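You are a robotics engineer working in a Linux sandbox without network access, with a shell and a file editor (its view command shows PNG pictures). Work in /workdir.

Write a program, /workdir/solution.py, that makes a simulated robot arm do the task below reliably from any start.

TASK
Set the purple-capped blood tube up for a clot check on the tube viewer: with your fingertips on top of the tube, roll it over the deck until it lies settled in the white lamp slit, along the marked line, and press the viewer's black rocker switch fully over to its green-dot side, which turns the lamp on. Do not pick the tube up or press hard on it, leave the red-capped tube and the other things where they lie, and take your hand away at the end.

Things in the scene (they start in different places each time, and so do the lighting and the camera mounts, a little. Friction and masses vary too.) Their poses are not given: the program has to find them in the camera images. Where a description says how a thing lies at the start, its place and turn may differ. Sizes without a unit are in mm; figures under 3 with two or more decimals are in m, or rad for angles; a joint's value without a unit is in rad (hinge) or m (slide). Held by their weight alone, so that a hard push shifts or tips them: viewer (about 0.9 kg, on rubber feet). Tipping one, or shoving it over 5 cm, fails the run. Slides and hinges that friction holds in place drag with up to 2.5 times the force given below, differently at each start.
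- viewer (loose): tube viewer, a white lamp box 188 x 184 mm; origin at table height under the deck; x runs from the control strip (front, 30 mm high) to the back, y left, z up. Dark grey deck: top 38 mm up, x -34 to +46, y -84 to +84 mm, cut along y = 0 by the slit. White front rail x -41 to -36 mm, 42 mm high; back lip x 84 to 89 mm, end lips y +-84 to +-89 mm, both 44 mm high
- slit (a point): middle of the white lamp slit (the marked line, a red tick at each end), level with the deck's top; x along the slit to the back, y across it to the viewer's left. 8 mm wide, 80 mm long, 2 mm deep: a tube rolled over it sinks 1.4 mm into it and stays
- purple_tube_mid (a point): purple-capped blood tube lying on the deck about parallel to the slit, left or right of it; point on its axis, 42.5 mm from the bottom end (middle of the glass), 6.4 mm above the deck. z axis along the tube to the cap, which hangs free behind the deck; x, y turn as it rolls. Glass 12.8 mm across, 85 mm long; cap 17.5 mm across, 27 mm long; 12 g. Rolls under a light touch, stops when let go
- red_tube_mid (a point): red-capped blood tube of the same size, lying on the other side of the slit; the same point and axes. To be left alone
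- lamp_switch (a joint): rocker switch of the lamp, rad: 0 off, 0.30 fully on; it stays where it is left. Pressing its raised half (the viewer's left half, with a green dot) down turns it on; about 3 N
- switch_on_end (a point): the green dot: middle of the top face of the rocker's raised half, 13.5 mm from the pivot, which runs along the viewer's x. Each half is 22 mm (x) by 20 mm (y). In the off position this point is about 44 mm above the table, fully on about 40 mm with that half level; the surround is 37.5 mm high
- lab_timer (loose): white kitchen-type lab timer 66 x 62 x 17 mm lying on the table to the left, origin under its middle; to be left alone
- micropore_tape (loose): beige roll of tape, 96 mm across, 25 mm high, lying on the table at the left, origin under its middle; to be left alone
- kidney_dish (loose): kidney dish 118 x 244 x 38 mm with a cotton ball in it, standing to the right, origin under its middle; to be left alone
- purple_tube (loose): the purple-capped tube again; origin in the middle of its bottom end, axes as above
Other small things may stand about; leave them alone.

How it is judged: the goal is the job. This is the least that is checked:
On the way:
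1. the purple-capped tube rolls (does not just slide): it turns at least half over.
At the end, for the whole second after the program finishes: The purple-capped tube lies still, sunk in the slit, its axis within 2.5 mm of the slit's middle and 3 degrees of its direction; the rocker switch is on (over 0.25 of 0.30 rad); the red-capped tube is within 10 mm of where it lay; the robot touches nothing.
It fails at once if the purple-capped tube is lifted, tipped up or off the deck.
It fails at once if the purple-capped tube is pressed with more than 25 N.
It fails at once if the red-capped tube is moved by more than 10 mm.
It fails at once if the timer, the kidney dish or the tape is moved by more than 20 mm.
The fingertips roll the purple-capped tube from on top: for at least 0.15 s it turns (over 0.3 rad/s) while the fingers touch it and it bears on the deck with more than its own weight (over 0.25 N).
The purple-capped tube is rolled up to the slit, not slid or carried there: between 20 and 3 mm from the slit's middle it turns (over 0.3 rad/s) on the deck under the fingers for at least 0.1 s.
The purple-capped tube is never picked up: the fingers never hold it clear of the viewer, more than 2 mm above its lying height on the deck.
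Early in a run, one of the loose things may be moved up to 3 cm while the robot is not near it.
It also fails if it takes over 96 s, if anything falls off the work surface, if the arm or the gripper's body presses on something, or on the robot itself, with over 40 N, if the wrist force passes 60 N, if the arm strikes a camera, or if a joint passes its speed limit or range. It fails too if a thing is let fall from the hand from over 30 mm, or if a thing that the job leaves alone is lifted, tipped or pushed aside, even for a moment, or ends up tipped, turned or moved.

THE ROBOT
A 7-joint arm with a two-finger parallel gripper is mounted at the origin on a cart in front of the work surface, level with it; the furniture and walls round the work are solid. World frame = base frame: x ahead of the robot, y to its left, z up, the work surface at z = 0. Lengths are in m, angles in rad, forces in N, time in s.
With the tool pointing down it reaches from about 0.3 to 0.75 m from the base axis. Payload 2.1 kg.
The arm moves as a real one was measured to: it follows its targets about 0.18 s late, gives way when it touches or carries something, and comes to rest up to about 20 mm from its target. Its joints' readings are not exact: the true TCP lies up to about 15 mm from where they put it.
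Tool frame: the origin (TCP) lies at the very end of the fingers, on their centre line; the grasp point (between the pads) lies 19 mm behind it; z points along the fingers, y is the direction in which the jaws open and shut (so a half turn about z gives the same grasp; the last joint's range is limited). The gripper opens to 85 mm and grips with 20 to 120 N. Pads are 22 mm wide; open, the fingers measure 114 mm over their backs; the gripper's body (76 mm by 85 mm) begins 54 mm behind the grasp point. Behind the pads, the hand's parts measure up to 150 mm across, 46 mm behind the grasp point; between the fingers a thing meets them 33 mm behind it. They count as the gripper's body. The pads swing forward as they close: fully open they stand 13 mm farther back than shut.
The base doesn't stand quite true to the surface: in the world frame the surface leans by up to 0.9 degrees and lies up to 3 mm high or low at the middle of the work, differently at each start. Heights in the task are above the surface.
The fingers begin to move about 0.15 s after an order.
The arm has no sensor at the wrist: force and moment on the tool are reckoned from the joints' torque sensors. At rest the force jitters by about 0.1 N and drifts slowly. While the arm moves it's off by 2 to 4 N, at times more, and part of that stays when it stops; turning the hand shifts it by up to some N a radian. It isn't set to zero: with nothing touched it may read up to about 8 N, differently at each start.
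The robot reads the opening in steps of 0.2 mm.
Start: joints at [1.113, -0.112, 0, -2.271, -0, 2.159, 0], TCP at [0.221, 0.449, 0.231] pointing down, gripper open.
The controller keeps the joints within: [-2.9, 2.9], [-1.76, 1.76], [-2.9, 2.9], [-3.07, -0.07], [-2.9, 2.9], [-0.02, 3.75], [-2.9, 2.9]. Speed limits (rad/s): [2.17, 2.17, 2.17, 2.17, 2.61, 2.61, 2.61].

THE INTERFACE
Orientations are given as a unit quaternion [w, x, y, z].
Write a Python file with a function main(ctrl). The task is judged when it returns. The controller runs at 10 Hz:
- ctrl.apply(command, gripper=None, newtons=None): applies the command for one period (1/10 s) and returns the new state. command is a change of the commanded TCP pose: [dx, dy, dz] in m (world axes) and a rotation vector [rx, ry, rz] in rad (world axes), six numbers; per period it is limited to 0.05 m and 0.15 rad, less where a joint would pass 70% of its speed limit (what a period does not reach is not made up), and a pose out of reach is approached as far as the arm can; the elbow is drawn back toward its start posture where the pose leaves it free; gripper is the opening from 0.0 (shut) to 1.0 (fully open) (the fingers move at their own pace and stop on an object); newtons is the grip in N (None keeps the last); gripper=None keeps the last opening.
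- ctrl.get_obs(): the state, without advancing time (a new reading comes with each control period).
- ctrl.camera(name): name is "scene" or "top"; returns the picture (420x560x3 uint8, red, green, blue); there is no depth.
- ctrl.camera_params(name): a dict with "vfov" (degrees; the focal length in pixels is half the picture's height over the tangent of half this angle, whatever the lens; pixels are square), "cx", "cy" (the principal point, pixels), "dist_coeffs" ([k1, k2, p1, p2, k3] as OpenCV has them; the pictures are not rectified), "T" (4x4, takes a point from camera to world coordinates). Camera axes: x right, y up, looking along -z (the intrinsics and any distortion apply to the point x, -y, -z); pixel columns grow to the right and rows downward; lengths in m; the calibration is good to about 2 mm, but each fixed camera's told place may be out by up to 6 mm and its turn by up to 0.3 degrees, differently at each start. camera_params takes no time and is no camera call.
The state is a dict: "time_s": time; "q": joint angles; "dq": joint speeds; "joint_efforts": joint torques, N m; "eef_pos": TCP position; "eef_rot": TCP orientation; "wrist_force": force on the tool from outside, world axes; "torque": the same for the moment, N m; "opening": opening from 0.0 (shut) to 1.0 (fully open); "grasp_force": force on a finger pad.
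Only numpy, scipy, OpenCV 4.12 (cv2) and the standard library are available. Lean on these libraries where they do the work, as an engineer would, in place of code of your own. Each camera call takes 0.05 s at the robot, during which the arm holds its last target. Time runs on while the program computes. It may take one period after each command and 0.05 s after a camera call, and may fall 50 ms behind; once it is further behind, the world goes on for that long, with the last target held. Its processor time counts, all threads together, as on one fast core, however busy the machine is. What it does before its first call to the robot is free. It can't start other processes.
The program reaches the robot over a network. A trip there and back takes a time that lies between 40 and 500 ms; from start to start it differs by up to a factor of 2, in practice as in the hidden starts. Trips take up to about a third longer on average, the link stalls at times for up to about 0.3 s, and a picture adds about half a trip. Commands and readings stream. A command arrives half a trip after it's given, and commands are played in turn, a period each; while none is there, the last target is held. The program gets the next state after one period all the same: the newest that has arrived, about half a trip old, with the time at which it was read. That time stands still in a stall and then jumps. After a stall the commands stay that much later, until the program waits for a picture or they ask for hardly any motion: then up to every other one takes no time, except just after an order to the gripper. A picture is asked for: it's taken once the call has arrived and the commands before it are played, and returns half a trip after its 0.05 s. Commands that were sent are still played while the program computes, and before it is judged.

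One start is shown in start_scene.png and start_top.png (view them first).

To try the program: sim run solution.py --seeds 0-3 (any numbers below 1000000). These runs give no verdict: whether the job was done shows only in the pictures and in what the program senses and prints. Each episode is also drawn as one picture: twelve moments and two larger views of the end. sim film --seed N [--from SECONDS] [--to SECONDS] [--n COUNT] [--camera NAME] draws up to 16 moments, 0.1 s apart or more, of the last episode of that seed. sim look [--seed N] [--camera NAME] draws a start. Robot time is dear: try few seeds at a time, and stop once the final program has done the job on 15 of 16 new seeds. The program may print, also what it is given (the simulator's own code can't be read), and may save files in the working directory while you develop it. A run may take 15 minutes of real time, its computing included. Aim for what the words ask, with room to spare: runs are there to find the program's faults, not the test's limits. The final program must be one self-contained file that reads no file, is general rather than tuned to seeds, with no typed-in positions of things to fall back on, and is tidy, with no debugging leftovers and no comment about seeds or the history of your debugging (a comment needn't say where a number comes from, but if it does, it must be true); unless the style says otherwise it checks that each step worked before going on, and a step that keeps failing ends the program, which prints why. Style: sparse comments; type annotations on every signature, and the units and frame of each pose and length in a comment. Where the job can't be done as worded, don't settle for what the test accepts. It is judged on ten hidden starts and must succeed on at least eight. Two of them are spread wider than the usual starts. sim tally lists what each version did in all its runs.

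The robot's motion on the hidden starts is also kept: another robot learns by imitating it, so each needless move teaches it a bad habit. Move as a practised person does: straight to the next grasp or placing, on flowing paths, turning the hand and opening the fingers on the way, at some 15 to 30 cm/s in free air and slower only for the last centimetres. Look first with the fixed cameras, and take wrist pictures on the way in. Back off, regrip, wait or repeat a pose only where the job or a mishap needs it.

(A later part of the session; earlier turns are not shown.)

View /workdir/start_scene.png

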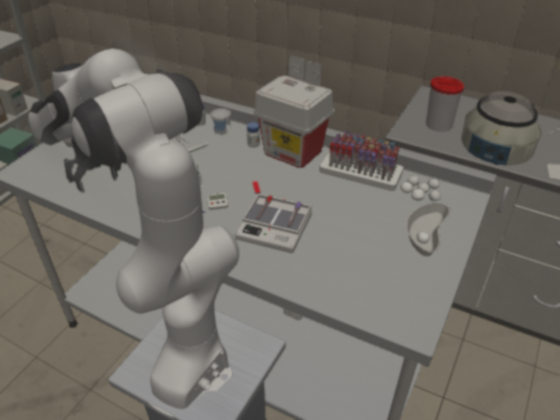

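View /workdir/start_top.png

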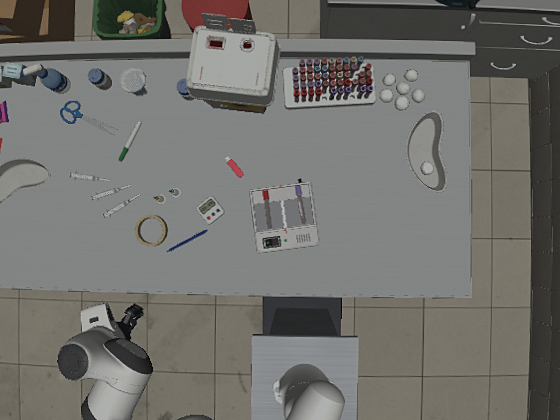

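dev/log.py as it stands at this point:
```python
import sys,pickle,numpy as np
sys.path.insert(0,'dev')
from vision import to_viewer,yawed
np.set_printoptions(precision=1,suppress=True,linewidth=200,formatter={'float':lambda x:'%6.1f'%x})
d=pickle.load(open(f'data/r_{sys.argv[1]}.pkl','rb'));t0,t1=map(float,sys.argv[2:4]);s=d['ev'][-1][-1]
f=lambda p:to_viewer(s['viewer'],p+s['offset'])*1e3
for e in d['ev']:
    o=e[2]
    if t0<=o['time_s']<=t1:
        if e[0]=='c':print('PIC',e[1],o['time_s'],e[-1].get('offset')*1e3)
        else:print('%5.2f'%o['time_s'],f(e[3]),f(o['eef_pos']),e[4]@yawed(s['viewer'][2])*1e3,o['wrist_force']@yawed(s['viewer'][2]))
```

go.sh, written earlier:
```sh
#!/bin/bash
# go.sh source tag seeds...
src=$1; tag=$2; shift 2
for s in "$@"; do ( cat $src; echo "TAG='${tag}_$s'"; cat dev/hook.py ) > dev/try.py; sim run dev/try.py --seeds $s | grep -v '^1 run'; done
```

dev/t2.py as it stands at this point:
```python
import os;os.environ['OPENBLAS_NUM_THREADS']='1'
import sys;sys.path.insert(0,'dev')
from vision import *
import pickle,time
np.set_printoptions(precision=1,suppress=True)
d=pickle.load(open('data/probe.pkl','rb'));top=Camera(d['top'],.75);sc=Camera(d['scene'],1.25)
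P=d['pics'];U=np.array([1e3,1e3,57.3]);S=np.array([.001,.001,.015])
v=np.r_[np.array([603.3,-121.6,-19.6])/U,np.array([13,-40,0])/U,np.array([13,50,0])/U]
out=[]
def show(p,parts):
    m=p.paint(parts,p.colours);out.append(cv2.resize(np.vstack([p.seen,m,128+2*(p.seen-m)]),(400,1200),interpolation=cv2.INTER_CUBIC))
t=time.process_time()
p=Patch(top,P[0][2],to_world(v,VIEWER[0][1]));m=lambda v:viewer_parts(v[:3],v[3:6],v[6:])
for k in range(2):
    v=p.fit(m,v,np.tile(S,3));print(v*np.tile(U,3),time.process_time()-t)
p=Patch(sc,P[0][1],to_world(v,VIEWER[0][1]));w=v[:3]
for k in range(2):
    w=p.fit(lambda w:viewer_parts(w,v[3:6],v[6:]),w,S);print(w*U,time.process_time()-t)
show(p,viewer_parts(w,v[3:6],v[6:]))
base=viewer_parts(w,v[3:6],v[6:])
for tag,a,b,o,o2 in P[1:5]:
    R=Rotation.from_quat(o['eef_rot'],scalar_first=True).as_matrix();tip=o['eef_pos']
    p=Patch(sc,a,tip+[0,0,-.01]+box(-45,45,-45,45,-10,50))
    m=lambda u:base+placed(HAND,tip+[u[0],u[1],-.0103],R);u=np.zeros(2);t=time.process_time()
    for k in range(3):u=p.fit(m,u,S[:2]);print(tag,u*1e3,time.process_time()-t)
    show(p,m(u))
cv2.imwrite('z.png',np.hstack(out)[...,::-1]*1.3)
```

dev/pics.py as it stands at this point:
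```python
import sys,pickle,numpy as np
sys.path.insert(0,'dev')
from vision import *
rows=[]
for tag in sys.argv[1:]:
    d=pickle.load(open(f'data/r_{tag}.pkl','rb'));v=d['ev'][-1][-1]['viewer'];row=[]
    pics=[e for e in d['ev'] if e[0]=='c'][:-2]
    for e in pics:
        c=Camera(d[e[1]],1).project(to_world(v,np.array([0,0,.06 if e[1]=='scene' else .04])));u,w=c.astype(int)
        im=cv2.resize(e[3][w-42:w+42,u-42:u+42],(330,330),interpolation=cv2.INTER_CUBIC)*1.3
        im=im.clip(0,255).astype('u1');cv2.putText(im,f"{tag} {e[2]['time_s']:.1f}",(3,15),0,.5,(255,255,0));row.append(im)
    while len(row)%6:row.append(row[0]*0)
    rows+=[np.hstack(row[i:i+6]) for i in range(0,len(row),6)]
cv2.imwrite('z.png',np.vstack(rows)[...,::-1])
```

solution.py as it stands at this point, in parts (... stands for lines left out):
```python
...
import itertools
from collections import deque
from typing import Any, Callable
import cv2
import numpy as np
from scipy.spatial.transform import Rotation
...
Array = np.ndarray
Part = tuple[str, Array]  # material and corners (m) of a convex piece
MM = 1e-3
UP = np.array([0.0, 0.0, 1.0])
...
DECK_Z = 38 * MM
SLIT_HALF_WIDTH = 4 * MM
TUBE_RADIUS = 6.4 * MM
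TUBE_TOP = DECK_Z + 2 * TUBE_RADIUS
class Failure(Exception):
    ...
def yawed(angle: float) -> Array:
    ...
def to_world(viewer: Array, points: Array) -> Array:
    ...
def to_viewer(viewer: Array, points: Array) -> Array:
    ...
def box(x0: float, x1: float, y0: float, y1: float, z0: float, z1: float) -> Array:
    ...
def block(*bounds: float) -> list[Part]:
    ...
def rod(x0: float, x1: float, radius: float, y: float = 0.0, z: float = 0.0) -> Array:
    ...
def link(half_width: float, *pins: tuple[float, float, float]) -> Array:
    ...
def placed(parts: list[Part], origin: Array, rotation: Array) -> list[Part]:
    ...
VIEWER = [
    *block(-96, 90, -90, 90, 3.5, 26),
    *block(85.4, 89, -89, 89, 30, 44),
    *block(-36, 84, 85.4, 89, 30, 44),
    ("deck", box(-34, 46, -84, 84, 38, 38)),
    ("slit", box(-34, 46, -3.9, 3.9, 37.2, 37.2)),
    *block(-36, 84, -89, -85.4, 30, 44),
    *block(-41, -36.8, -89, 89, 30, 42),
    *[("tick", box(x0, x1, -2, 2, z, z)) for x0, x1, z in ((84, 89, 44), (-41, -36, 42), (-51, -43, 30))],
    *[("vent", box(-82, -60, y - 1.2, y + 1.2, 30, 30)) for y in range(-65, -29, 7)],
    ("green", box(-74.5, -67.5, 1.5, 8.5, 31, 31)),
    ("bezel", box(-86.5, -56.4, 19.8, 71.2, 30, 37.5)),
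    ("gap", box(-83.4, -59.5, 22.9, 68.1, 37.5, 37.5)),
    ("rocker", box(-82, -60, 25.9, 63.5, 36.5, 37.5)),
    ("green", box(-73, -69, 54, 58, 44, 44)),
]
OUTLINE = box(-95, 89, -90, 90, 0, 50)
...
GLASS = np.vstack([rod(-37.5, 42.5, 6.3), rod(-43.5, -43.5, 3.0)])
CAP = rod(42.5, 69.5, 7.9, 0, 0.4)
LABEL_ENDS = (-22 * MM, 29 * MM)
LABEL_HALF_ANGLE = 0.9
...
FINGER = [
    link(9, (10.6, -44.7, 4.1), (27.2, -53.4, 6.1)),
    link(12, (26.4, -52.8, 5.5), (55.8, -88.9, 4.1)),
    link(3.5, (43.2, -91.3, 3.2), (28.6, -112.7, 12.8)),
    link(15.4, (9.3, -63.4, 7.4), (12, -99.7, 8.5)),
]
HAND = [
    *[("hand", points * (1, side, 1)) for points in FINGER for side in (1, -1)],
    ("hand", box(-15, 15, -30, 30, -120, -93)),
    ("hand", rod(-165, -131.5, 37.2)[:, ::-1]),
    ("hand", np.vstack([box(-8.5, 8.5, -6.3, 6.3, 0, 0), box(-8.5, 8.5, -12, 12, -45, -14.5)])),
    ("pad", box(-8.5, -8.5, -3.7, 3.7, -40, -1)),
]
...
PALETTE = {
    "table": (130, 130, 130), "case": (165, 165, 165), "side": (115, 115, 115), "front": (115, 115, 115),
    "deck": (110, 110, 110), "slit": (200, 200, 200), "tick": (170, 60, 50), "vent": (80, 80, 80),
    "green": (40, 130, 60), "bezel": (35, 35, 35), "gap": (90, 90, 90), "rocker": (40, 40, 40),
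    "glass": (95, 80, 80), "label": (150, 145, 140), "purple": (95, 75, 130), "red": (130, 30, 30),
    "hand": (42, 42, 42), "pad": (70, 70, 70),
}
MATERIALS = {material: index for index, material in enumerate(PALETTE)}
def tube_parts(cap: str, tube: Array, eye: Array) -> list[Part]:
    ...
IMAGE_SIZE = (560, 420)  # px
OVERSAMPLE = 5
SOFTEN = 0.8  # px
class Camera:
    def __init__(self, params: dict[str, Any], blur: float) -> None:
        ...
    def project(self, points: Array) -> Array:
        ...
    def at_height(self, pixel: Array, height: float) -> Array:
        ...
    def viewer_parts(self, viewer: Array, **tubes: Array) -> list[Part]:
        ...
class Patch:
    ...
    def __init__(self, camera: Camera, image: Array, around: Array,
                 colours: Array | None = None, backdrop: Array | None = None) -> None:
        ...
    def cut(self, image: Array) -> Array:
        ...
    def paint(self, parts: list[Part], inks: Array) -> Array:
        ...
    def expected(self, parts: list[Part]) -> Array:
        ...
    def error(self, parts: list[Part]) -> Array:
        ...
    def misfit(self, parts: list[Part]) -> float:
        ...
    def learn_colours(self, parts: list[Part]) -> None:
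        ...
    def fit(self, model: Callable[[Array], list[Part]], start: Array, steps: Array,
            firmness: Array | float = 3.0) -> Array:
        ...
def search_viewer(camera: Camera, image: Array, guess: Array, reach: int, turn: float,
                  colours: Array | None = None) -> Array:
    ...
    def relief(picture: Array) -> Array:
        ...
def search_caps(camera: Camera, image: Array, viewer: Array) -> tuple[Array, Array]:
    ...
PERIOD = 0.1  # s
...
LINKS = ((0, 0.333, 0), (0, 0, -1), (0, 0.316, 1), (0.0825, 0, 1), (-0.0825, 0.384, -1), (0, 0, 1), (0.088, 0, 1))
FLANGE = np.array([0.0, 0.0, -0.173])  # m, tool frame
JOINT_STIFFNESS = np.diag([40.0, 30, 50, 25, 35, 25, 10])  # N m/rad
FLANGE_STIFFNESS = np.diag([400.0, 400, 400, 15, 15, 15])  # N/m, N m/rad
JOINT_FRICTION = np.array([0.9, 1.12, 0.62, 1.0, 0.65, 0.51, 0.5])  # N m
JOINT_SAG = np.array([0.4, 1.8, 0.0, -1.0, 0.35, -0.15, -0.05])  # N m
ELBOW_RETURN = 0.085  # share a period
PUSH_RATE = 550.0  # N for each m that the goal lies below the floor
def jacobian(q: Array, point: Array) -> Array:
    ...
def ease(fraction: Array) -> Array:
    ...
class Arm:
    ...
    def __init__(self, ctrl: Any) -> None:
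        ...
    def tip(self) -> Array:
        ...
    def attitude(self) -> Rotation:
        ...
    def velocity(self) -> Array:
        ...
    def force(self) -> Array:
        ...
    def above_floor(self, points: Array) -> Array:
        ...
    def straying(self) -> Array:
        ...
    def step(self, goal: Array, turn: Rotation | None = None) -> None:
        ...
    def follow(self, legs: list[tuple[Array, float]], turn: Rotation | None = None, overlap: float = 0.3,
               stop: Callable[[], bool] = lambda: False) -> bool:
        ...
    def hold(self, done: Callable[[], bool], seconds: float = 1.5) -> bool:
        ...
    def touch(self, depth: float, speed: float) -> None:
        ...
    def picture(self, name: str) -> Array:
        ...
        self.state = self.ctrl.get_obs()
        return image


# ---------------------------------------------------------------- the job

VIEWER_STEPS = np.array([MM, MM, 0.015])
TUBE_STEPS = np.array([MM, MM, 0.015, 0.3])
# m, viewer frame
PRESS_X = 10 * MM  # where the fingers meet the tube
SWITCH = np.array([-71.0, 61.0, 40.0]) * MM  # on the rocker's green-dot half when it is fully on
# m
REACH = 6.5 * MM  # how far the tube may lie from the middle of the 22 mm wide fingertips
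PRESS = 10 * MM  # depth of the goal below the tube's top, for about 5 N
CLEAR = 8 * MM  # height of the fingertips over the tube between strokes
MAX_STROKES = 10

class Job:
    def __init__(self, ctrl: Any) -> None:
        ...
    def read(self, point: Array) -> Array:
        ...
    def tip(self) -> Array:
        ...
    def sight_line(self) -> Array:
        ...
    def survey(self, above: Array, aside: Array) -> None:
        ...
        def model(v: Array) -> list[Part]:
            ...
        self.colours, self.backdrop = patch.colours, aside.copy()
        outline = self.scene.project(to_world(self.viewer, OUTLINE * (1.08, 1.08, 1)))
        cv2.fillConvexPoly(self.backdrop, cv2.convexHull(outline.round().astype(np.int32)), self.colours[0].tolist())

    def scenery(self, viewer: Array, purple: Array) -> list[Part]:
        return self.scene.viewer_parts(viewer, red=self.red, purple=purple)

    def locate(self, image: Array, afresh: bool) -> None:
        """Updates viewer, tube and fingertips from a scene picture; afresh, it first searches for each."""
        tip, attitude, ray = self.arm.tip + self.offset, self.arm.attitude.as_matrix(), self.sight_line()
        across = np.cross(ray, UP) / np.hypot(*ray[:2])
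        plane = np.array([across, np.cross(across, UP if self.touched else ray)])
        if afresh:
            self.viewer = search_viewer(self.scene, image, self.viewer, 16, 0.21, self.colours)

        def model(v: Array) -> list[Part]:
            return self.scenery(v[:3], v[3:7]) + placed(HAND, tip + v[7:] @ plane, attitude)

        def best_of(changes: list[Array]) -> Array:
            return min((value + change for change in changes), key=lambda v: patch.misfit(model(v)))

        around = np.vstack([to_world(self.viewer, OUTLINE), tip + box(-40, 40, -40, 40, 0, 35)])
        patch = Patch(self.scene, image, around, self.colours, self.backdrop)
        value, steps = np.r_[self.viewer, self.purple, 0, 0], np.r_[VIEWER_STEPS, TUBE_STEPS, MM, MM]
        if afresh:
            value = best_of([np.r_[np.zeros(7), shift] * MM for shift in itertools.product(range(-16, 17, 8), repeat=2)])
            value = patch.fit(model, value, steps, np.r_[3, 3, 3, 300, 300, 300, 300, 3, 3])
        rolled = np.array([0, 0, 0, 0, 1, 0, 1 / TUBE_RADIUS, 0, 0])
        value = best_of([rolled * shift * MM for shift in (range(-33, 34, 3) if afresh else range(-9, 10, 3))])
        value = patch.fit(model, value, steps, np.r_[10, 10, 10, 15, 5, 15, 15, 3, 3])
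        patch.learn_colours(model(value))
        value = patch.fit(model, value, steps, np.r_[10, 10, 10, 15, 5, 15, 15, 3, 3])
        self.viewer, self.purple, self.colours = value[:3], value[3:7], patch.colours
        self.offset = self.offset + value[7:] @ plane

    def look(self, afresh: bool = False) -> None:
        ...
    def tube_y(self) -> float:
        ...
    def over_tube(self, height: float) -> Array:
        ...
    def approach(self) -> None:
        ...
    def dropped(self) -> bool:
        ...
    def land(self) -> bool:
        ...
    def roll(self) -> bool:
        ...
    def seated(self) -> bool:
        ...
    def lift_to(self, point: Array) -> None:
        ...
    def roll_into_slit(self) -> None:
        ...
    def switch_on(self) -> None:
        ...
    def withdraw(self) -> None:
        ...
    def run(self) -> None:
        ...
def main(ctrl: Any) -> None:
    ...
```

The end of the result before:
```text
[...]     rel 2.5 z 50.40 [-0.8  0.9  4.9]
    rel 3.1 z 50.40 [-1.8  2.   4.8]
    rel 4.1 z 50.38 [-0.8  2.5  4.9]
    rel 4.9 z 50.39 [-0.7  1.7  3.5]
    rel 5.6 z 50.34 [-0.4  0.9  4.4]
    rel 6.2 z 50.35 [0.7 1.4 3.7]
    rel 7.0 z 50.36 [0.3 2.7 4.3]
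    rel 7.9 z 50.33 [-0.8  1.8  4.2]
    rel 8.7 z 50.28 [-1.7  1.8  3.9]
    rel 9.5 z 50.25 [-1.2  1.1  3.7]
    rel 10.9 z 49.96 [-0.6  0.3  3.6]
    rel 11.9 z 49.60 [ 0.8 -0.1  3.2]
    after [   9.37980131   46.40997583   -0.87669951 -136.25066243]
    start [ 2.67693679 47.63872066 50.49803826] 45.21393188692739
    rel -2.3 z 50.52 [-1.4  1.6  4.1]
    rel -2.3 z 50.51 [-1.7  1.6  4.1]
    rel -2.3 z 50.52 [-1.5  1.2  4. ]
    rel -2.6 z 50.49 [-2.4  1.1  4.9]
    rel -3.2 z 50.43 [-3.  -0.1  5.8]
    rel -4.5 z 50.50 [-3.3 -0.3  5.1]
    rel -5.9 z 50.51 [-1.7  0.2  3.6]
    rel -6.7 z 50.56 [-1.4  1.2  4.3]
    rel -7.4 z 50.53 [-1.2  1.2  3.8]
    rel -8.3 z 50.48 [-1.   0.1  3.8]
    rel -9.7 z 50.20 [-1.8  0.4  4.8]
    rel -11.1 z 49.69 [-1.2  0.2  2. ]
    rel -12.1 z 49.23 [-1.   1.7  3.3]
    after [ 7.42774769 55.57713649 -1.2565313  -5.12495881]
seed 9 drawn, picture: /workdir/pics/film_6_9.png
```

```bash
cd /workdir; python3 dev/log.py e_9 0 40 | grep -B1 PIC;  python3 dev/log.py e_9 17.5 22; python3 dev/pics.py e_9
```

View /workdir/z.png

```text
PIC top 0.2833 [   0.0    0.0    0.0]
PIC scene 0.6417 [   0.0    0.0    0.0]
--
 4.72 [   7.0   71.0   84.0] [   5.0   70.2   84.8] [   0.3    0.3   -0.5] [  -0.7   -0.5   -1.3]
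PIC scene 5.0917 [   0.0    0.0    0.0]
--
 7.54 [  13.5   59.9   40.9] [  13.5   59.7   50.8] [   0.9   -0.3   -0.5] [  -2.1    1.3    2.0]
PIC scene 7.8833 [  -5.2   10.5   -8.8]
--
 9.85 [  13.5   59.9   39.1] [  13.1   60.3   50.5] [   0.9    1.0   -0.5] [  -1.9    0.9    5.6]
PIC scene 10.2417 [  -5.7   11.5   -8.8]
--
12.12 [  13.5   59.9   39.1] [  13.6   61.4   50.5] [   1.1    0.2   -0.5] [  -0.4   -0.4    2.2]
PIC scene 12.6083 [  -4.6   12.3   -8.8]
--
18.32 [  14.5   27.7   70.8] [  15.5   26.5   74.7] [  -0.2    0.1   -1.0] [  -0.9    1.2   -0.8]
PIC scene 18.725 [  -4.4   11.8   -8.8]
--
21.19 [   4.8   46.7   40.8] [   3.6   47.9   50.5] [   0.5   -0.6   -1.1] [   0.5    0.5    4.3]
PIC scene 21.6 [   0.0   12.1   -8.8]
--
25.58 [   4.7   66.9   70.8] [   6.2   66.8   73.7] [   1.5   -2.2   -1.5] [  -1.4    0.6   -2.0]
PIC scene 25.9917 [  -6.1   11.3   -8.8]
PIC top 26.5583 [  -5.1   11.5   -8.8]
PIC top 26.9083 [  -5.1   11.5   -8.8]
PIC top 27.25 [  -5.1   11.5   -8.8]
17.57 [  14.5   27.7   70.8] [  12.1   26.8   41.4] [   0.0   -0.2   -0.5] [  -1.9    1.1   -1.6]
17.73 [  14.5   27.7   70.8] [  14.8   26.0   52.6] [   0.1   -0.2   -0.5] [  -1.0    1.9   -1.6]
17.82 [  14.5   27.7   70.8] [  15.2   26.1   62.4] [   0.1   -0.2   -0.5] [  -1.9    1.9   -2.5]
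17.92 [  14.5   27.7   70.8] [  15.4   26.4   70.6] [   0.0   -0.2   -0.5] [  -1.8    1.3   -1.1]
18.03 [  14.5   27.7   70.8] [  15.6   26.4   74.8] [  -0.0   -0.1   -0.5] [  -0.8    1.2    0.2]
18.11 [  14.5   27.7   70.8] [  15.5   26.4   74.7] [  -0.1   -0.0   -0.7] [  -1.0    1.4   -1.4]
18.23 [  14.5   27.7   70.8] [  15.5   26.5   74.7] [  -0.1    0.0   -0.8] [  -0.9    1.4   -0.7]
18.32 [  14.5   27.7   70.8] [  15.5   26.5   74.7] [  -0.2    0.1   -1.0] [  -0.9    1.2   -0.8]
PIC scene 18.725 [  -4.4   11.8   -8.8]
19.08 [  14.5   27.7   70.8] [  12.0   27.6   71.1] [  -0.1    0.1   -1.0] [  -0.8    1.3   -0.4]
19.19 [  14.1   28.5   70.3] [  12.0   27.6   71.1] [   0.0    0.1   -1.0] [  -0.7    1.2   -0.7]
19.29 [  13.0   30.6   68.9] [  12.0   27.6   71.1] [   0.2    0.1   -1.1] [  -0.7    1.2   -0.8]
19.39 [  11.4   33.7   67.0] [  12.4   27.6   70.9] [   0.3    0.1   -1.1] [  -0.7    1.4   -1.2]
19.50 [   9.7   37.2   64.8] [  12.6   28.1   70.4] [   0.4    0.2   -1.1] [  -1.0    0.3   -0.1]
19.60 [   7.9   40.7   62.6] [  12.3   29.6   69.3] [   0.4    0.2   -1.1] [  -1.1    0.6   -0.4]
19.68 [   6.3   43.7   60.7] [  11.8   31.6   68.0] [   0.5    0.2   -1.1] [  -1.3    1.4   -1.1]
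19.79 [   5.2   45.9   59.3] [  10.8   36.2   65.4] [   0.5    0.2   -1.1] [  -0.6    0.6   -1.4]
19.89 [   4.8   46.7   58.8] [   9.5   40.4   62.9] [   0.5    0.2   -1.1] [  -0.6    0.2   -2.0]
19.96 [   4.8   46.7   58.2] [   8.5   42.9   61.4] [   0.4    0.2   -1.1] [  -1.6    2.1   -1.9]
20.09 [   4.8   46.7   56.5] [   6.6   46.6   59.1] [   0.4    0.1   -1.1] [  -1.3    0.7   -1.2]
20.18 [   4.8   46.7   54.1] [   5.7   47.9   58.3] [   0.3    0.1   -1.1] [  -0.7    1.3   -1.7]
20.29 [   4.8   46.7   51.3] [   5.2   48.2   57.5] [   0.2    0.1   -1.1] [  -0.8    0.9   -0.9]
20.38 [   4.8   46.7   48.3] [   4.9   48.3   56.9] [   0.2   -0.0   -1.1] [  -1.1    1.7   -1.6]
20.50 [   4.8   46.7   45.5] [   4.5   48.4   55.3] [   0.2   -0.1   -1.1] [  -2.4    0.3   -0.3]
20.59 [   4.8   46.7   43.1] [   4.1   48.5   53.3] [   0.2   -0.2   -1.1] [  -0.9    1.7   -0.2]
20.69 [   4.8   46.7   41.4] [   3.6   48.6   50.4] [   0.3   -0.3   -1.1] [  -1.6    1.4   10.7]
20.77 [   4.8   46.7   40.8] [   3.7   48.2   50.6] [   0.3   -0.4   -1.1] [   0.1    0.8    3.6]
20.86 [   4.8   46.7   40.8] [   3.6   48.0   50.5] [   0.4   -0.5   -1.1] [   0.1    0.8    4.1]
20.99 [   4.8   46.7   40.8] [   3.6   47.9   50.5] [   0.4   -0.5   -1.1] [   0.5    0.2    4.7]
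21.10 [   4.8   46.7   40.8] [   3.6   47.9   50.5] [   0.5   -0.6   -1.1] [   0.4    0.5    4.5]
21.19 [   4.8   46.7   40.8] [   3.6   47.9   50.5] [   0.5   -0.6   -1.1] [   0.5    0.5    4.3]
PIC scene 21.6 [   0.0   12.1   -8.8]
21.82 [   4.8   46.7   40.8] [   3.7   47.4   50.5] [   0.6   -0.7   -1.1] [  -1.0    1.5    4.1]
21.93 [   4.8   47.5   40.8] [   3.7   47.4   50.5] [   0.7   -0.7   -1.1] [  -1.1    1.8    4.1]
```

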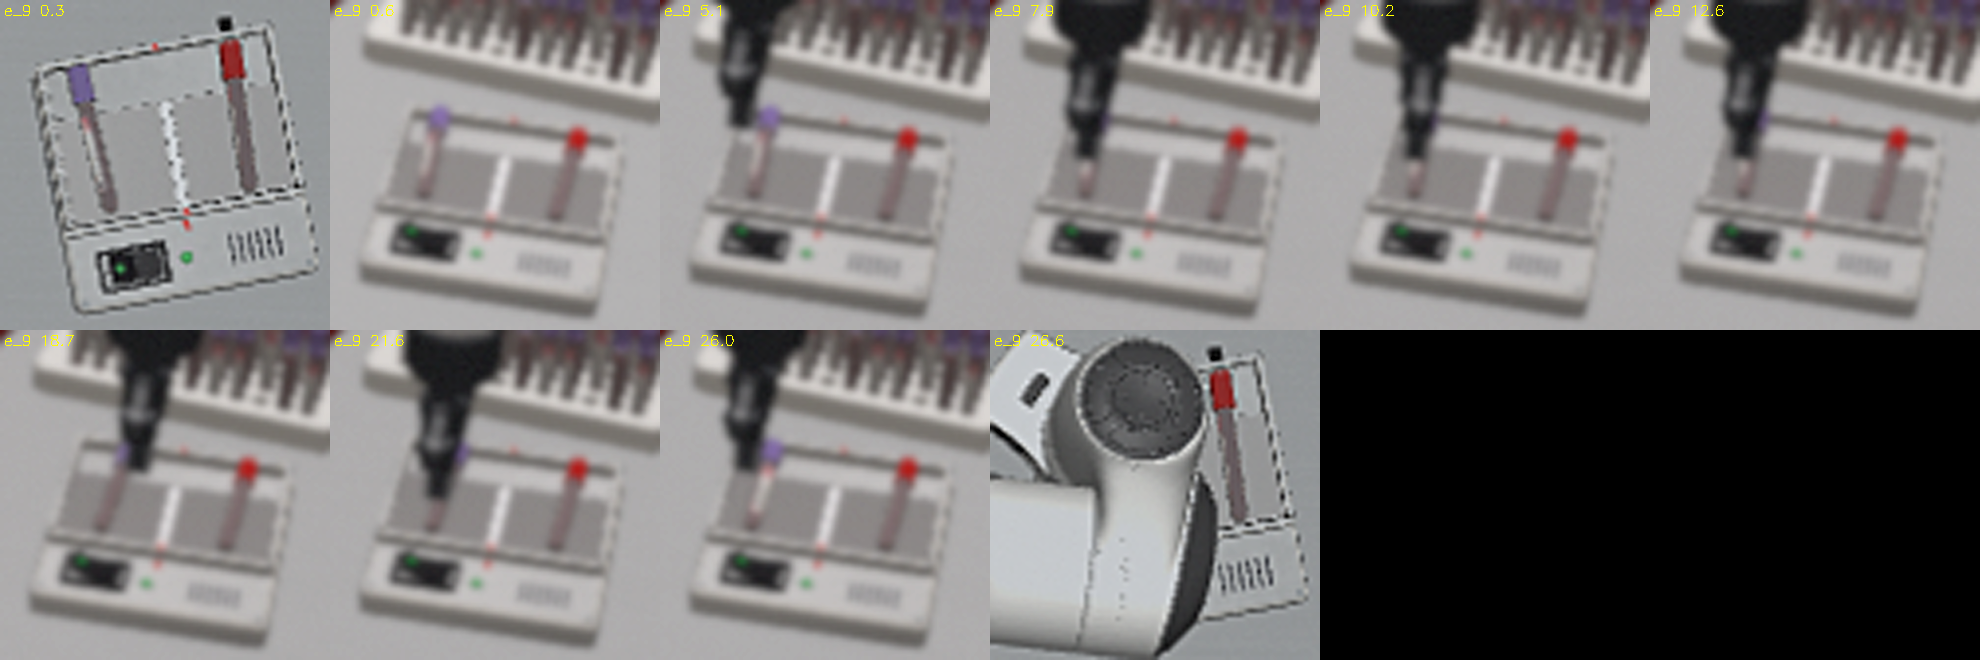

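```bash
cd /workdir; python3 - <<'E'
s=open('dev/part2.py').read()
a=s.index("# m\nREACH");b=s.index("class Job")
s=s[:a]+'''# m
REACH = 7 * MM  # how far the tube may lie from the middle of the fingertips, whose flat is 17 mm wide
SLACK = 1 * MM  # by which a last stroke may exceed the reach
LAST_STROKE = 10 * MM  # at least: a tube left nearer the slit may run into it by itself
PRESS = 10 * MM  # depth of the goal below the tube's top, for about 5 N
CLEAR = 8 * MM  # height of the fingertips over the tube between strokes
HOVER = 42 * MM  # their height over the tube until the camera has found them
MAX_STROKES = 8
MAX_TRIES = 3


def strokes_for(distance: float) -> int:
    """Strokes needed to roll the tube this far (m)."""
    return max(int(np.ceil((distance - SLACK) / (2 * REACH))), 1)


'''+s[b:]
a=s.index("    def locate(")
s=s[:a]+'''    def look(self, afresh: bool = False) -> Array:
        """Updates the viewer and the tube from a scene picture; afresh, it first searches for them.

        Returns the offset (m) that the fingertips show, which is only true with the arm at rest.
        """
        image = self.arm.picture("scene")
        tip, attitude, ray = self.arm.tip + self.offset, self.arm.attitude.as_matrix(), self.sight_line()
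        across = np.cross(ray, UP) / np.hypot(*ray[:2])
        plane = np.array([across, np.cross(across, UP if self.touched else ray)])
        if afresh:
            self.viewer = search_viewer(self.scene, image, self.viewer, 16, 0.21, self.colours)
        around = np.vstack([to_world(self.viewer, OUTLINE), tip + box(-40, 40, -40, 40, 0, 35)])
        patch = Patch(self.scene, image, around, self.colours, self.backdrop)

        # The values are the viewer's pose, the tube's pose and the fingertips' shift (m) in the plane.
        def model(v: Array) -> list[Part]:
            return self.scenery(v[:3], v[3:7]) + placed(HAND, tip + v[7:] @ plane, attitude)

        def best_of(candidates: list[Array]) -> Array:
            return min(candidates, key=lambda v: patch.misfit(model(v)))

        value, steps = np.r_[self.viewer, self.purple, 0, 0], np.r_[VIEWER_STEPS, TUBE_STEPS, MM, MM]
        if afresh:
            shifts = itertools.product(np.arange(-16, 17, 8) * MM, repeat=2)
            value = best_of([np.r_[value[:7], shift] for shift in shifts])
            value = patch.fit(model, value, steps, np.r_[3, 3, 3, 300, 300, 300, 300, 3, 3])
        span = 33 if afresh else 6
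        value = best_of([value + np.r_[0, 0, 0, ROLLING * d * MM, 0, 0] for d in range(-span, span + 1, 3)])
        if afresh:
            patch.learn_colours(model(value))
        value = patch.fit(model, value, steps, np.r_[10, 10, 10, 20, 10, 20, 15, 3, 3])
        self.viewer, self.purple, self.colours = value[:3], value[3:7], patch.colours
        return self.offset + value[7:] @ plane

    def tube_y(self) -> float:
        """m, viewer frame: the tube's axis where the fingers meet it."""
        return self.purple[1] + self.purple[2] * (PRESS_X - self.purple[0])

    def over_tube(self, lead: float, height: float) -> Array:
        """The reading (m) height (m) above the tube's top, with the tube lead (m) nearer the slit."""
        y = self.tube_y()
        return self.read(np.array([PRESS_X, y + np.sign(y) * lead, TUBE_TOP + height]))

    def hand_turn(self) -> Rotation:
        """Pointing down with the jaws along the slit, so the fingertips' long side lies across the tube."""
        return Rotation.from_euler("xz", [np.pi, self.viewer[2] + np.pi / 2])

    def rise(self, height: float) -> tuple[Array, float]:
        """A leg straight up to this height (m) above a tube's top."""
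        return np.r_[self.arm.goal[:2], self.read(TUBE_TOP * UP)[2] + height], 0.35 + height / 0.05

    def hover(self) -> None:
        """Goes above the tube, and looks there for what has moved and where the fingertips truly are."""
        arm, above = self.arm, self.over_tube(0, HOVER)
        legs = [self.rise(HOVER)] if self.touched else []
        legs.append((above, 0.4 + np.linalg.norm(above - arm.goal) / 0.24))
        arm.follow(legs, self.hand_turn())
        arm.hold(lambda: np.linalg.norm(arm.tip - above) < 12 * MM and np.linalg.norm(arm.velocity) < 0.04)
        self.offset = self.look(afresh=True)
        if abs(self.purple[2]) > np.radians(10):
            raise Failure("the tube lies too far askew to be rolled into the slit")

    def feel_for_tube(self) -> None:
        """Lands on the tube; the touch tells how far along the camera's sight line the fingertips are."""
        doubt = abs(self.sight_line() @ yawed(self.viewer[2])[:, 1])
        near = self.over_tube((5 - 8 * doubt) * MM, 16 * MM)
        self.arm.follow([(near, 0.4 + np.linalg.norm(near - self.arm.goal) / 0.08)], self.hand_turn())
        self.arm.touch(55 * MM, 0.02)
        ray = self.sight_line()
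        self.offset = self.offset + ray / ray[2] * (TUBE_TOP - self.tip()[2])
        self.touched = True

    def slipped(self) -> bool:
        return self.tip()[2] < TUBE_TOP - 4 * MM

    def on_tube(self) -> bool:
        """Whether touch and a picture agree that the fingertips rest on top of the tube."""
        self.offset = self.look()
        _, y, z = self.tip()
        return abs(z - TUBE_TOP) < 3 * MM and abs(y - self.tube_y()) < 13 * MM

    def roll(self) -> bool:
        """Rolls the tube one stroke toward the slit; the fingertips go twice as far. False if they slip off."""
        start, y = self.tip(), self.tube_y()
        way, distance = -np.sign(y), abs(y)
        room = max(way * (y - start[1]) + REACH, 0.0)
        if distance > room + SLACK:
            even = distance / (1 + strokes_for(distance - room))
            distance = max(min(room, even + SLACK, distance - LAST_STROKE), 0.0)
        travel = way * distance
        end = self.read(np.array([start[0] - travel * self.purple[2], start[1] + 2 * travel, TUBE_TOP - PRESS]))
        self.purple = self.purple + ROLLING * travel
        return self.arm.follow([(end, 0.4 + 2 * distance / 0.04)], stop=self.slipped)

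    def step_back(self) -> None:
        """Lifts the fingertips and sets them on the tube again for the next stroke."""
        distance = abs(self.tube_y())
        lead = min(distance / strokes_for(distance) / 2, REACH)
        legs = [self.rise(CLEAR), (self.over_tube(lead, CLEAR), 0.6), (self.over_tube(lead, -PRESS), 0.8)]
        self.arm.follow(legs, overlap=0.15)

    def roll_to_slit(self) -> bool:
        self.feel_for_tube()
        for _ in range(MAX_STROKES):
            if not (self.on_tube() and self.roll()):
                return False
            if abs(self.tube_y()) < SLACK:
                return True
            self.step_back()
        return False

    def seat_tube(self) -> None:
        """Ends with the tube seen in the slit and the fingertips above the switch."""
        for _ in range(MAX_TRIES):
            self.hover()
            if not self.roll_to_slit():
                print("The fingertips lost the tube.")
                continue
            self.arm.follow([(self.arm.goal, 0.4), self.rise(14 * MM), (self.read(SWITCH + 26 * MM * UP), 0.9)],
                            overlap=0.15)
            self.look()
            if abs(self.purple[1]) < 2.2 * MM and abs(self.purple[2]) < np.radians(2.5):
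                return
            print(f"The tube lies {self.purple[1] / MM:.1f} mm and {np.degrees(self.purple[2]):.1f} deg off the slit.")
        raise Failure("the tube does not settle in the slit")

    def switch_on(self) -> None:
        arm, on = self.arm, self.read(SWITCH)
        arm.floor = on[2]

        def fully_over() -> bool:
            bearing = arm.force[2] - unloaded > 6 and abs(arm.velocity[2]) < 0.003
            return bearing and abs(self.tip()[2] - SWITCH[2]) < 2.8 * MM

        unloaded = arm.force[2]
        for depth in (17 * MM, 26 * MM):  # about 9 N, then 14 N
            arm.follow([(on - depth * UP, 0.4 + (arm.goal[2] - on[2] + depth) / 0.05)])
            if arm.hold(fully_over):
                return
        raise Failure("the rocker does not go fully over")

    def withdraw(self) -> None:
        away = self.read(np.array([-0.16, 0.15, 0.17]))
        self.arm.follow([self.rise(30 * MM), (away, 0.4 + np.linalg.norm(away - self.arm.goal) / 0.25)], overlap=0.45)
        self.arm.hold(lambda: np.linalg.norm(self.arm.tip - away) < 15 * MM)

    def run(self) -> None:
        try:
            self.seat_tube()
            self.switch_on()
        finally:
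            self.withdraw()


def main(ctrl: Any) -> None:
    try:
        Job(ctrl).run()
    except Failure as reason:
        print(f"Stopped: {reason}.")
    else:
        print("The tube lies in the slit and the lamp is on.")
'''
s=s.replace("TUBE_STEPS = np.array([MM, MM, 0.015, 0.3])\n","TUBE_STEPS = np.array([MM, MM, 0.015, 0.3])\nROLLING = np.array([0, 1, 0, 1 / TUBE_RADIUS])  # change of a tube pose for each m rolled\n").replace("-71.0, 61.0","-71.0, 60.0")
open('dev/part2.py','w').write(s)
E
cat dev/part1.py dev/part2.py > solution.py
cat > dev/rep.py <<'E'
import os;os.environ['OPENBLAS_NUM_THREADS']='1'
import sys,pickle;sys.path.insert(0,'.')
from solution import *
np.set_printoptions(formatter={'float':lambda x:'%.1f'%x},linewidth=200);U=np.array([1e3,1e3,57.3,57.3])
verbose=sys.argv[1]=='-v';row=[]
for tag in sys.argv[1+verbose:]:
    d=pickle.load(open(f'data/r_{tag}.pkl','rb'));ev=d['ev'];top=Camera(d['top'],.78);print('==',tag,'viewer',ev[2][-1]['viewer']*U[:3],'->',ev[-1][-1]['viewer']*U[:3],'tube',ev[2][-1]['purple']*U)
    for i,e in enumerate(ev[2:-3],2):
        if e[0]=='c' and verbose:
            a,b=e[-1],ev[i+1][-1];t=to_viewer(b['viewer'],e[2]['eef_pos']+b['offset'])*1e3;p=b['purple'];y=(p[1]+p[2]*(PRESS_X-p[0]))*1e3
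            print(' t %.1f tube'%e[2]['time_s'],p*U,'innov',(p-a['purple'])*U,'off',b['offset']*1e3,'tip',t,'lead %.1f'%((t[1]-y)*np.sign(y)))
    def fit(im,roll):
        v=search_viewer(top,im,np.array([.55,0,0]),150,.7);p,r=search_caps(top,im,v);r[3]=2.1;P=Patch(top,im,to_world(v,OUTLINE));m=lambda x:top.viewer_parts(x[:3],purple=x[3:7],red=x[7:]);x=np.r_[v,p,r];P.learn_colours(m(x))
        x=min((np.r_[x[:6],q,x[7:]] for q in np.arange(-3,3.1,.5)),key=lambda v:P.misfit(m(v)))
        for k in range(3):P.learn_colours(m(x));x=P.fit(m,x,np.r_[VIEWER_STEPS,TUBE_STEPS,TUBE_STEPS])
        return x
    a=fit(ev[0][3],0);b=fit(ev[-1][3],0);s=ev[-1][-1]
    Z=np.array([np.r_[to_viewer(s['viewer'],e[2]['eef_pos']+s['offset'])*1e3,e[2]['wrist_force'][2]] for e in ev if e[0]=='a']);sw=Z[(Z[:,0]<-55)&(Z[:,2]<50)];dk=Z[(Z[:,0]>-20)&(Z[:,2]<53)]
    print(' END top: purple',b[3:6]*U[:3],'red moved',(b-a)[7:9]*1e3,'viewer moved',(b-a)[:3]*U[:3],'tube-z last',dk[-14:,2].min().round(1),'min',dk[:,2].min().round(1),'switch',sw[sw[:,2].argmin(),:3] if len(sw) else None,'looks',sum(e[0]=='c' for e in ev)-5,'T %.1f'%ev[-4][2]['time_s'])
    X,Y=np.meshgrid(np.arange(.1,-.105,-.00085),np.arange(.1,-.1,-.00085),indexing='ij')
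    im=(cv2.remap(ev[-1][3],top.project(to_world(b,np.stack([X,Y,X*0+.04],-1))).astype('f4'),None,cv2.INTER_CUBIC)*1.3).clip(0,255).astype('u1');cv2.putText(im,tag,(3,12),0,.45,(255,255,0));row.append(im)
while len(row)%4:row.append(row[0]*0)
cv2.imwrite('z.png',np.vstack([np.hstack(row[i:i+4]) for i in range(0,len(row),4)])[...,::-1])
E
dev/go.sh solution.py c 9 0 1; python3 dev/rep.py -v c_9 c_0 c_1
```

View /workdir/z.png

```text
seed 9: ran (29.32 s, 0.82 s of it while the program computed)
  peaks (forces smoothed over 0.04 s; joint_speed as a share of its limit): {'wrist_N': 9.97, 'joint_speed': 0.42}
  printed:
    The tube lies in the slit and the lamp is on.
seed 9 drawn, picture: /workdir/pics/film_7_9.png
seed 0: ran (29.67 s, 0.88 s of it while the program computed)
  peaks (forces smoothed over 0.04 s; joint_speed as a share of its limit): {'wrist_N': 12.4, 'joint_speed': 0.33}
  printed:
    The tube lies in the slit and the lamp is on.
seed 0 drawn, picture: /workdir/pics/film_8_0.png
seed 1: ran (35.07 s, 0.79 s of it while the program computed)
  peaks (forces smoothed over 0.04 s; joint_speed as a share of its limit): {'wrist_N': 12.66, 'joint_speed': 0.43}
  printed:
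    The tube lies in the slit and the lamp is on.
seed 1 drawn, picture: /workdir/pics/film_9_1.png
== c_9 viewer [665.3 -111.8 11.1] -> [665.3 -111.9 11.0] tube [13.2 56.9 2.9 59.6]
 t 5.0 tube [12.7 56.6 2.7 59.2] innov [-0.5 -0.3 -0.2 -0.4] off [-8.7 8.7 -6.8] tip [3.2 68.4 86.9] lead 12.0
 t 7.4 tube [12.9 44.0 2.4 -57.8] innov [0.1 -12.5 -0.3 -117.0] off [-5.4 11.4 -8.9] tip [13.6 61.4 50.6] lead 17.5
 t 10.7 tube [12.7 31.7 2.0 -118.6] innov [-0.1 -12.4 -0.4 -60.8] off [-5.0 11.5 -8.9] tip [8.8 49.6 50.6] lead 18.0
 t 13.9 tube [12.7 19.8 2.2 -224.2] innov [-0.0 -11.8 0.2 -105.6] off [-5.6 11.3 -8.9] tip [8.2 37.5 50.7] lead 17.8
 t 16.9 tube [12.4 10.1 2.6 -343.4] innov [-0.3 -9.7 0.3 -119.2] off [-5.4 11.7 -8.9] tip [9.3 25.7 50.7] lead 15.7
 t 20.1 tube [12.4 0.1 2.2 -447.5] innov [0.0 -10.0 -0.3 -104.2] off [-4.9 11.8 -8.9] tip [9.8 15.7 50.8] lead 15.7
 t 23.2 tube [12.7 0.2 1.3 -397.1] innov [0.3 0.1 -0.9 50.5] off [-4.9 11.8 -8.9] tip [-68.7 59.7 67.1] lead 59.6
 END top: purple [14.1 -0.0 0.1] red moved [0.3 0.0] viewer moved [0.0 -0.0 -0.0] tube-z last 49.0 min 49.0 switch [-71.5 62.5 39.2] looks 7 T 26.7
== c_0 viewer [599.2 -123.2 -20.1] -> [599.3 -123.2 -20.2] tube [11.9 -42.1 3.7 82.6]
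 t 5.9 tube [11.5 -41.8 3.2 81.0] innov [-0.5 0.3 -0.4 -1.6] off [-7.3 2.4 -7.7] tip [1.1 -41.1 86.5] lead -0.7
 t 8.8 tube [12.0 -35.5 2.8 149.2] innov [0.6 6.3 -0.4 68.1] off [-5.4 3.0 -10.1] tip [12.7 -41.8 50.5] lead 6.2
 t 11.9 tube [13.1 -22.3 2.9 257.4] innov [1.1 13.2 0.1 108.2] off [-5.0 2.7 -10.1] tip [8.7 -42.0 50.5] lead 19.6
 t 15.4 tube [14.5 -9.8 3.3 322.6] innov [1.4 12.5 0.3 65.3] off [-4.8 3.4 -10.1] tip [10.3 -27.5 50.5] lead 17.4
 t 18.9 tube [14.1 0.2 2.6 481.8] innov [-0.4 10.0 -0.7 159.2] off [-4.7 3.1 -10.1] tip [8.9 -16.8 50.5] lead -16.8
 t 22.1 tube [14.4 -1.8 1.2 434.0] innov [0.3 -2.0 -1.5 -47.8] off [-4.7 3.1 -10.1] tip [-71.2 64.7 67.2] lead -66.6
 END top: purple [14.4 -1.3 0.8] red moved [0.2 -0.3] viewer moved [0.2 0.4 -0.0] tube-z last 49.2 min 49.2 switch [-71.8 66.2 39.6] looks 6 T 26.3
== c_1 viewer [509.5 14.9 17.9] -> [509.6 15.1 17.9] tube [11.8 -56.2 -0.0 44.7]
 t 5.5 tube [12.0 -56.3 -0.2 46.0] innov [0.2 -0.2 -0.2 1.2] off [-5.5 4.3 -3.8] tip [7.6 -50.1 90.3] lead -6.2
 t 8.4 tube [12.2 -47.4 -0.3 143.7] innov [0.2 8.9 -0.1 97.7] off [-1.5 6.9 -8.0] tip [14.3 -61.4 50.6] lead 14.0
 t 11.8 tube [12.2 -32.7 -0.2 287.2] innov [-0.0 14.6 0.1 143.5] off [-1.0 6.3 -8.0] tip [9.1 -53.9 50.7] lead 21.2
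 t 15.2 tube [12.2 -21.4 -0.2 395.1] innov [0.1 11.4 0.0 107.9] off [-1.3 6.2 -8.0] tip [8.8 -38.2 50.7] lead 16.9
 t 18.6 tube [12.2 -15.8 -1.2 464.0] innov [-0.0 5.5 -1.0 68.8] off [-1.2 6.2 -8.0] tip [9.0 -27.7 50.6] lead 11.9
 t 21.8 tube [12.2 -10.1 -1.8 525.7] innov [0.0 5.8 -0.6 61.8] off [-1.1 6.2 -8.0] tip [9.3 -20.7 50.5] lead 10.7
 t 25.0 tube [13.4 -0.0 -0.4 605.7] innov [1.2 10.0 1.4 80.0] off [-1.0 6.1 -8.0] tip [9.5 -15.1 50.5] lead -15.1
 t 28.1 tube [14.2 0.1 -0.4 601.7] innov [0.7 0.1 -0.0 -4.0] off [-1.0 6.1 -8.0] tip [-71.4 61.7 68.4] lead 61.6
 END top: purple [15.4 0.4 -0.2] red moved [0.1 -0.1] viewer moved [0.1 -0.3 0.1] tube-z last 49.0 min 49.0 switch [-71.0 63.5 39.7] looks 8 T 31.8
```

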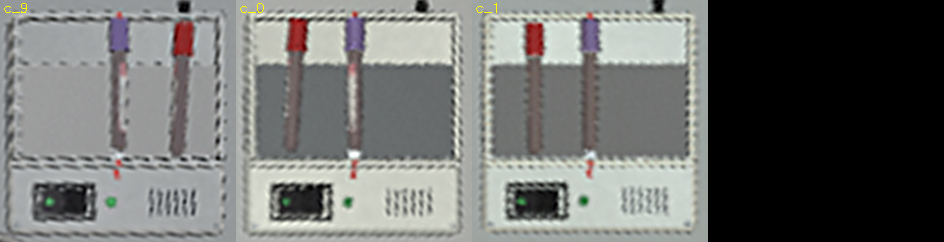

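```bash
cd /workdir; cat > dev/replay.py <<'E'
import os;os.environ['OPENBLAS_NUM_THREADS']='1'
import sys,pickle;sys.path.insert(0,'.')
import solution as S
from solution import *
np.set_printoptions(formatter={'float':lambda x:'%5.1f'%x},linewidth=200);U=np.array([1e3,1e3,57.3,57.3]);out=[]
last=[];of=Patch.fit
def nf(s,m,*a):
    v=of(s,m,*a);last[:]=[s,m,v];return v
Patch.fit=nf
for tag in sys.argv[1:]:
    d=pickle.load(open(f'data/r_{tag}.pkl','rb'));P=[e for e in d['ev'] if e[0]=='c'][:-3];print('==',tag)
    class C:
        k=-1
        def get_obs(s):return P[max(s.k,0)][2]
        def camera_params(s,n):return d[n]
        def camera(s,n):s.k+=1;return P[s.k][3]
    j=Job(C());print(j.purple*U)
    for k,e in enumerate(P[2:]):
        if k:j.purple,j.offset=e[-1]['purple'].copy(),e[-1]['offset'].copy();j.touched=True
        p0=j.purple.copy();o0=j.offset.copy();j.offset=j.look(k==0);t=j.tip()*1e3;y=j.tube_y()*1e3
        print(' t %4.1f'%e[2]['time_s'],j.purple*U,'innov',(j.purple-p0)*U,'doff',(j.offset-o0)*1e3,'tip',t,'lead %.1f'%((t[1]-y)*np.sign(y)))
        if tag==sys.argv[-1]:
            Q,m,v=last;ex=Q.expected(m(v));out.append(cv2.resize(np.vstack([Q.seen,ex,128+3*(Q.seen-ex)])*1.3,(330,990),interpolation=cv2.INTER_CUBIC).clip(0,255).astype('u1'))
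cv2.imwrite('z.png',np.hstack(out[-6:])[...,::-1])
E
python3 dev/replay.py c_9 c_0 c_1
```

View /workdir/z.png

```text
== c_9
[ 13.2  56.9   2.9  59.6]
 t  5.0 [ 12.7  56.6   2.7  59.2] innov [ -0.5  -0.3  -0.2  -0.4] doff [ -8.7   8.7  -6.8] tip [  3.2  68.4  86.9] lead 12.0
 t  7.4 [ 12.9  56.3   2.4  51.7] innov [  0.1  -0.3  -0.3  -7.5] doff [  0.7   1.8   0.0] tip [ 13.6  61.4  50.6] lead 5.3
 t 10.7 [ 12.7  43.5   2.0 -12.5] innov [ -0.1  -0.5  -0.4  45.3] doff [  0.4   0.1   0.0] tip [  8.8  49.6  50.6] lead 6.2
 t 13.9 [ 12.7  31.2   2.2 -122.5] innov [ -0.0  -0.5   0.2  -3.9] doff [ -0.6  -0.2   0.0] tip [  8.2  37.5  50.7] lead 6.4
 t 16.9 [ 12.4  20.8   2.6 -247.4] innov [ -0.3   1.0   0.3 -23.2] doff [  0.2   0.4   0.0] tip [  9.3  25.7  50.7] lead 5.0
 t 20.1 [ 12.4   9.6   2.2 -362.4] innov [  0.0  -0.5  -0.3 -19.0] doff [  0.5   0.2   0.0] tip [  9.8  15.7  50.8] lead 6.2
 t 23.2 [ 12.7   0.2   1.3 -397.1] innov [  0.3   0.1  -0.9  50.5] doff [  7.1  -4.4   0.0] tip [-62.6  54.1  67.1] lead 53.9
== c_0
[ 11.9 -42.1   3.7  82.6]
 t  5.9 [ 11.5 -41.8   3.2  81.0] innov [ -0.5   0.3  -0.4  -1.6] doff [ -7.3   2.4  -7.7] tip [  1.1 -41.1  86.5] lead -0.7
 t  8.8 [ 12.0 -42.1   2.8  90.0] innov [  0.6  -0.3  -0.4   9.0] doff [ -0.9  -0.3   0.0] tip [ 12.7 -41.8  50.5] lead -0.4
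 t 11.9 [ 13.1 -35.0   2.9 143.4] innov [  1.1   0.4   0.1  -5.8] doff [  0.4  -0.3   0.0] tip [  8.7 -42.0  50.5] lead 6.8
 t 15.4 [ 14.5 -21.9   3.3 214.3] innov [  1.4   0.4   0.3 -43.1] doff [  0.2   0.7   0.0] tip [ 10.3 -27.5  50.5] lead 5.3
 t 18.9 [ 14.1  -8.3   2.6 406.1] innov [ -0.4   1.6  -0.7  83.4] doff [  0.1  -0.3   0.0] tip [  8.9 -16.8  50.5] lead 8.3
 t 22.1 [ 14.4  -1.8   1.2 434.0] innov [  0.3  -2.0  -1.5 -47.8] doff [  4.0  -2.3   0.0] tip [-66.7  63.9  67.2] lead -65.8
== c_1
[ 11.8 -56.2  -0.0  44.7]
 t  5.5 [ 12.0 -56.3  -0.2  46.0] innov [  0.2  -0.2  -0.2   1.2] doff [ -5.5   4.3  -3.8] tip [  7.6 -50.1  90.3] lead -6.2
 t  8.4 [ 12.2 -57.9  -0.3  49.7] innov [  0.2  -1.5  -0.1   3.8] doff [ -0.4   0.7   0.0] tip [ 14.3 -61.4  50.6] lead 3.5
 t 11.8 [ 12.2 -45.0  -0.2 177.6] innov [ -0.0   2.4   0.1  33.9] doff [  0.6  -0.6   0.0] tip [  9.1 -53.9  50.7] lead 9.0
 t 15.2 [ 12.2 -33.3  -0.2 288.3] innov [  0.1  -0.6   0.0   1.1] doff [ -0.3  -0.1   0.0] tip [  8.8 -38.2  50.7] lead 4.9
 t 18.6 [ 12.2 -25.2  -1.2 379.8] innov [ -0.0  -3.9  -1.0 -15.3] doff [  0.1   0.1   0.0] tip [  9.0 -27.7  50.6] lead 2.5
 t 21.8 [ 12.2 -16.6  -1.8 467.6] innov [  0.0  -0.7  -0.6   3.6] doff [  0.1  -0.0   0.0] tip [  9.3 -20.7  50.5] lead 4.2
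 t 25.0 [ 13.4  -6.0  -0.4 552.0] innov [  1.2   4.1   1.4  26.3] doff [  0.0  -0.1   0.0] tip [  9.5 -15.1  50.5] lead 9.1
 t 28.1 [ 14.2   0.1  -0.4 601.7] innov [  0.7   0.1  -0.0  -4.0] doff [  6.7  -3.8   0.0] tip [-66.3  56.1  68.4] lead 55.9
```

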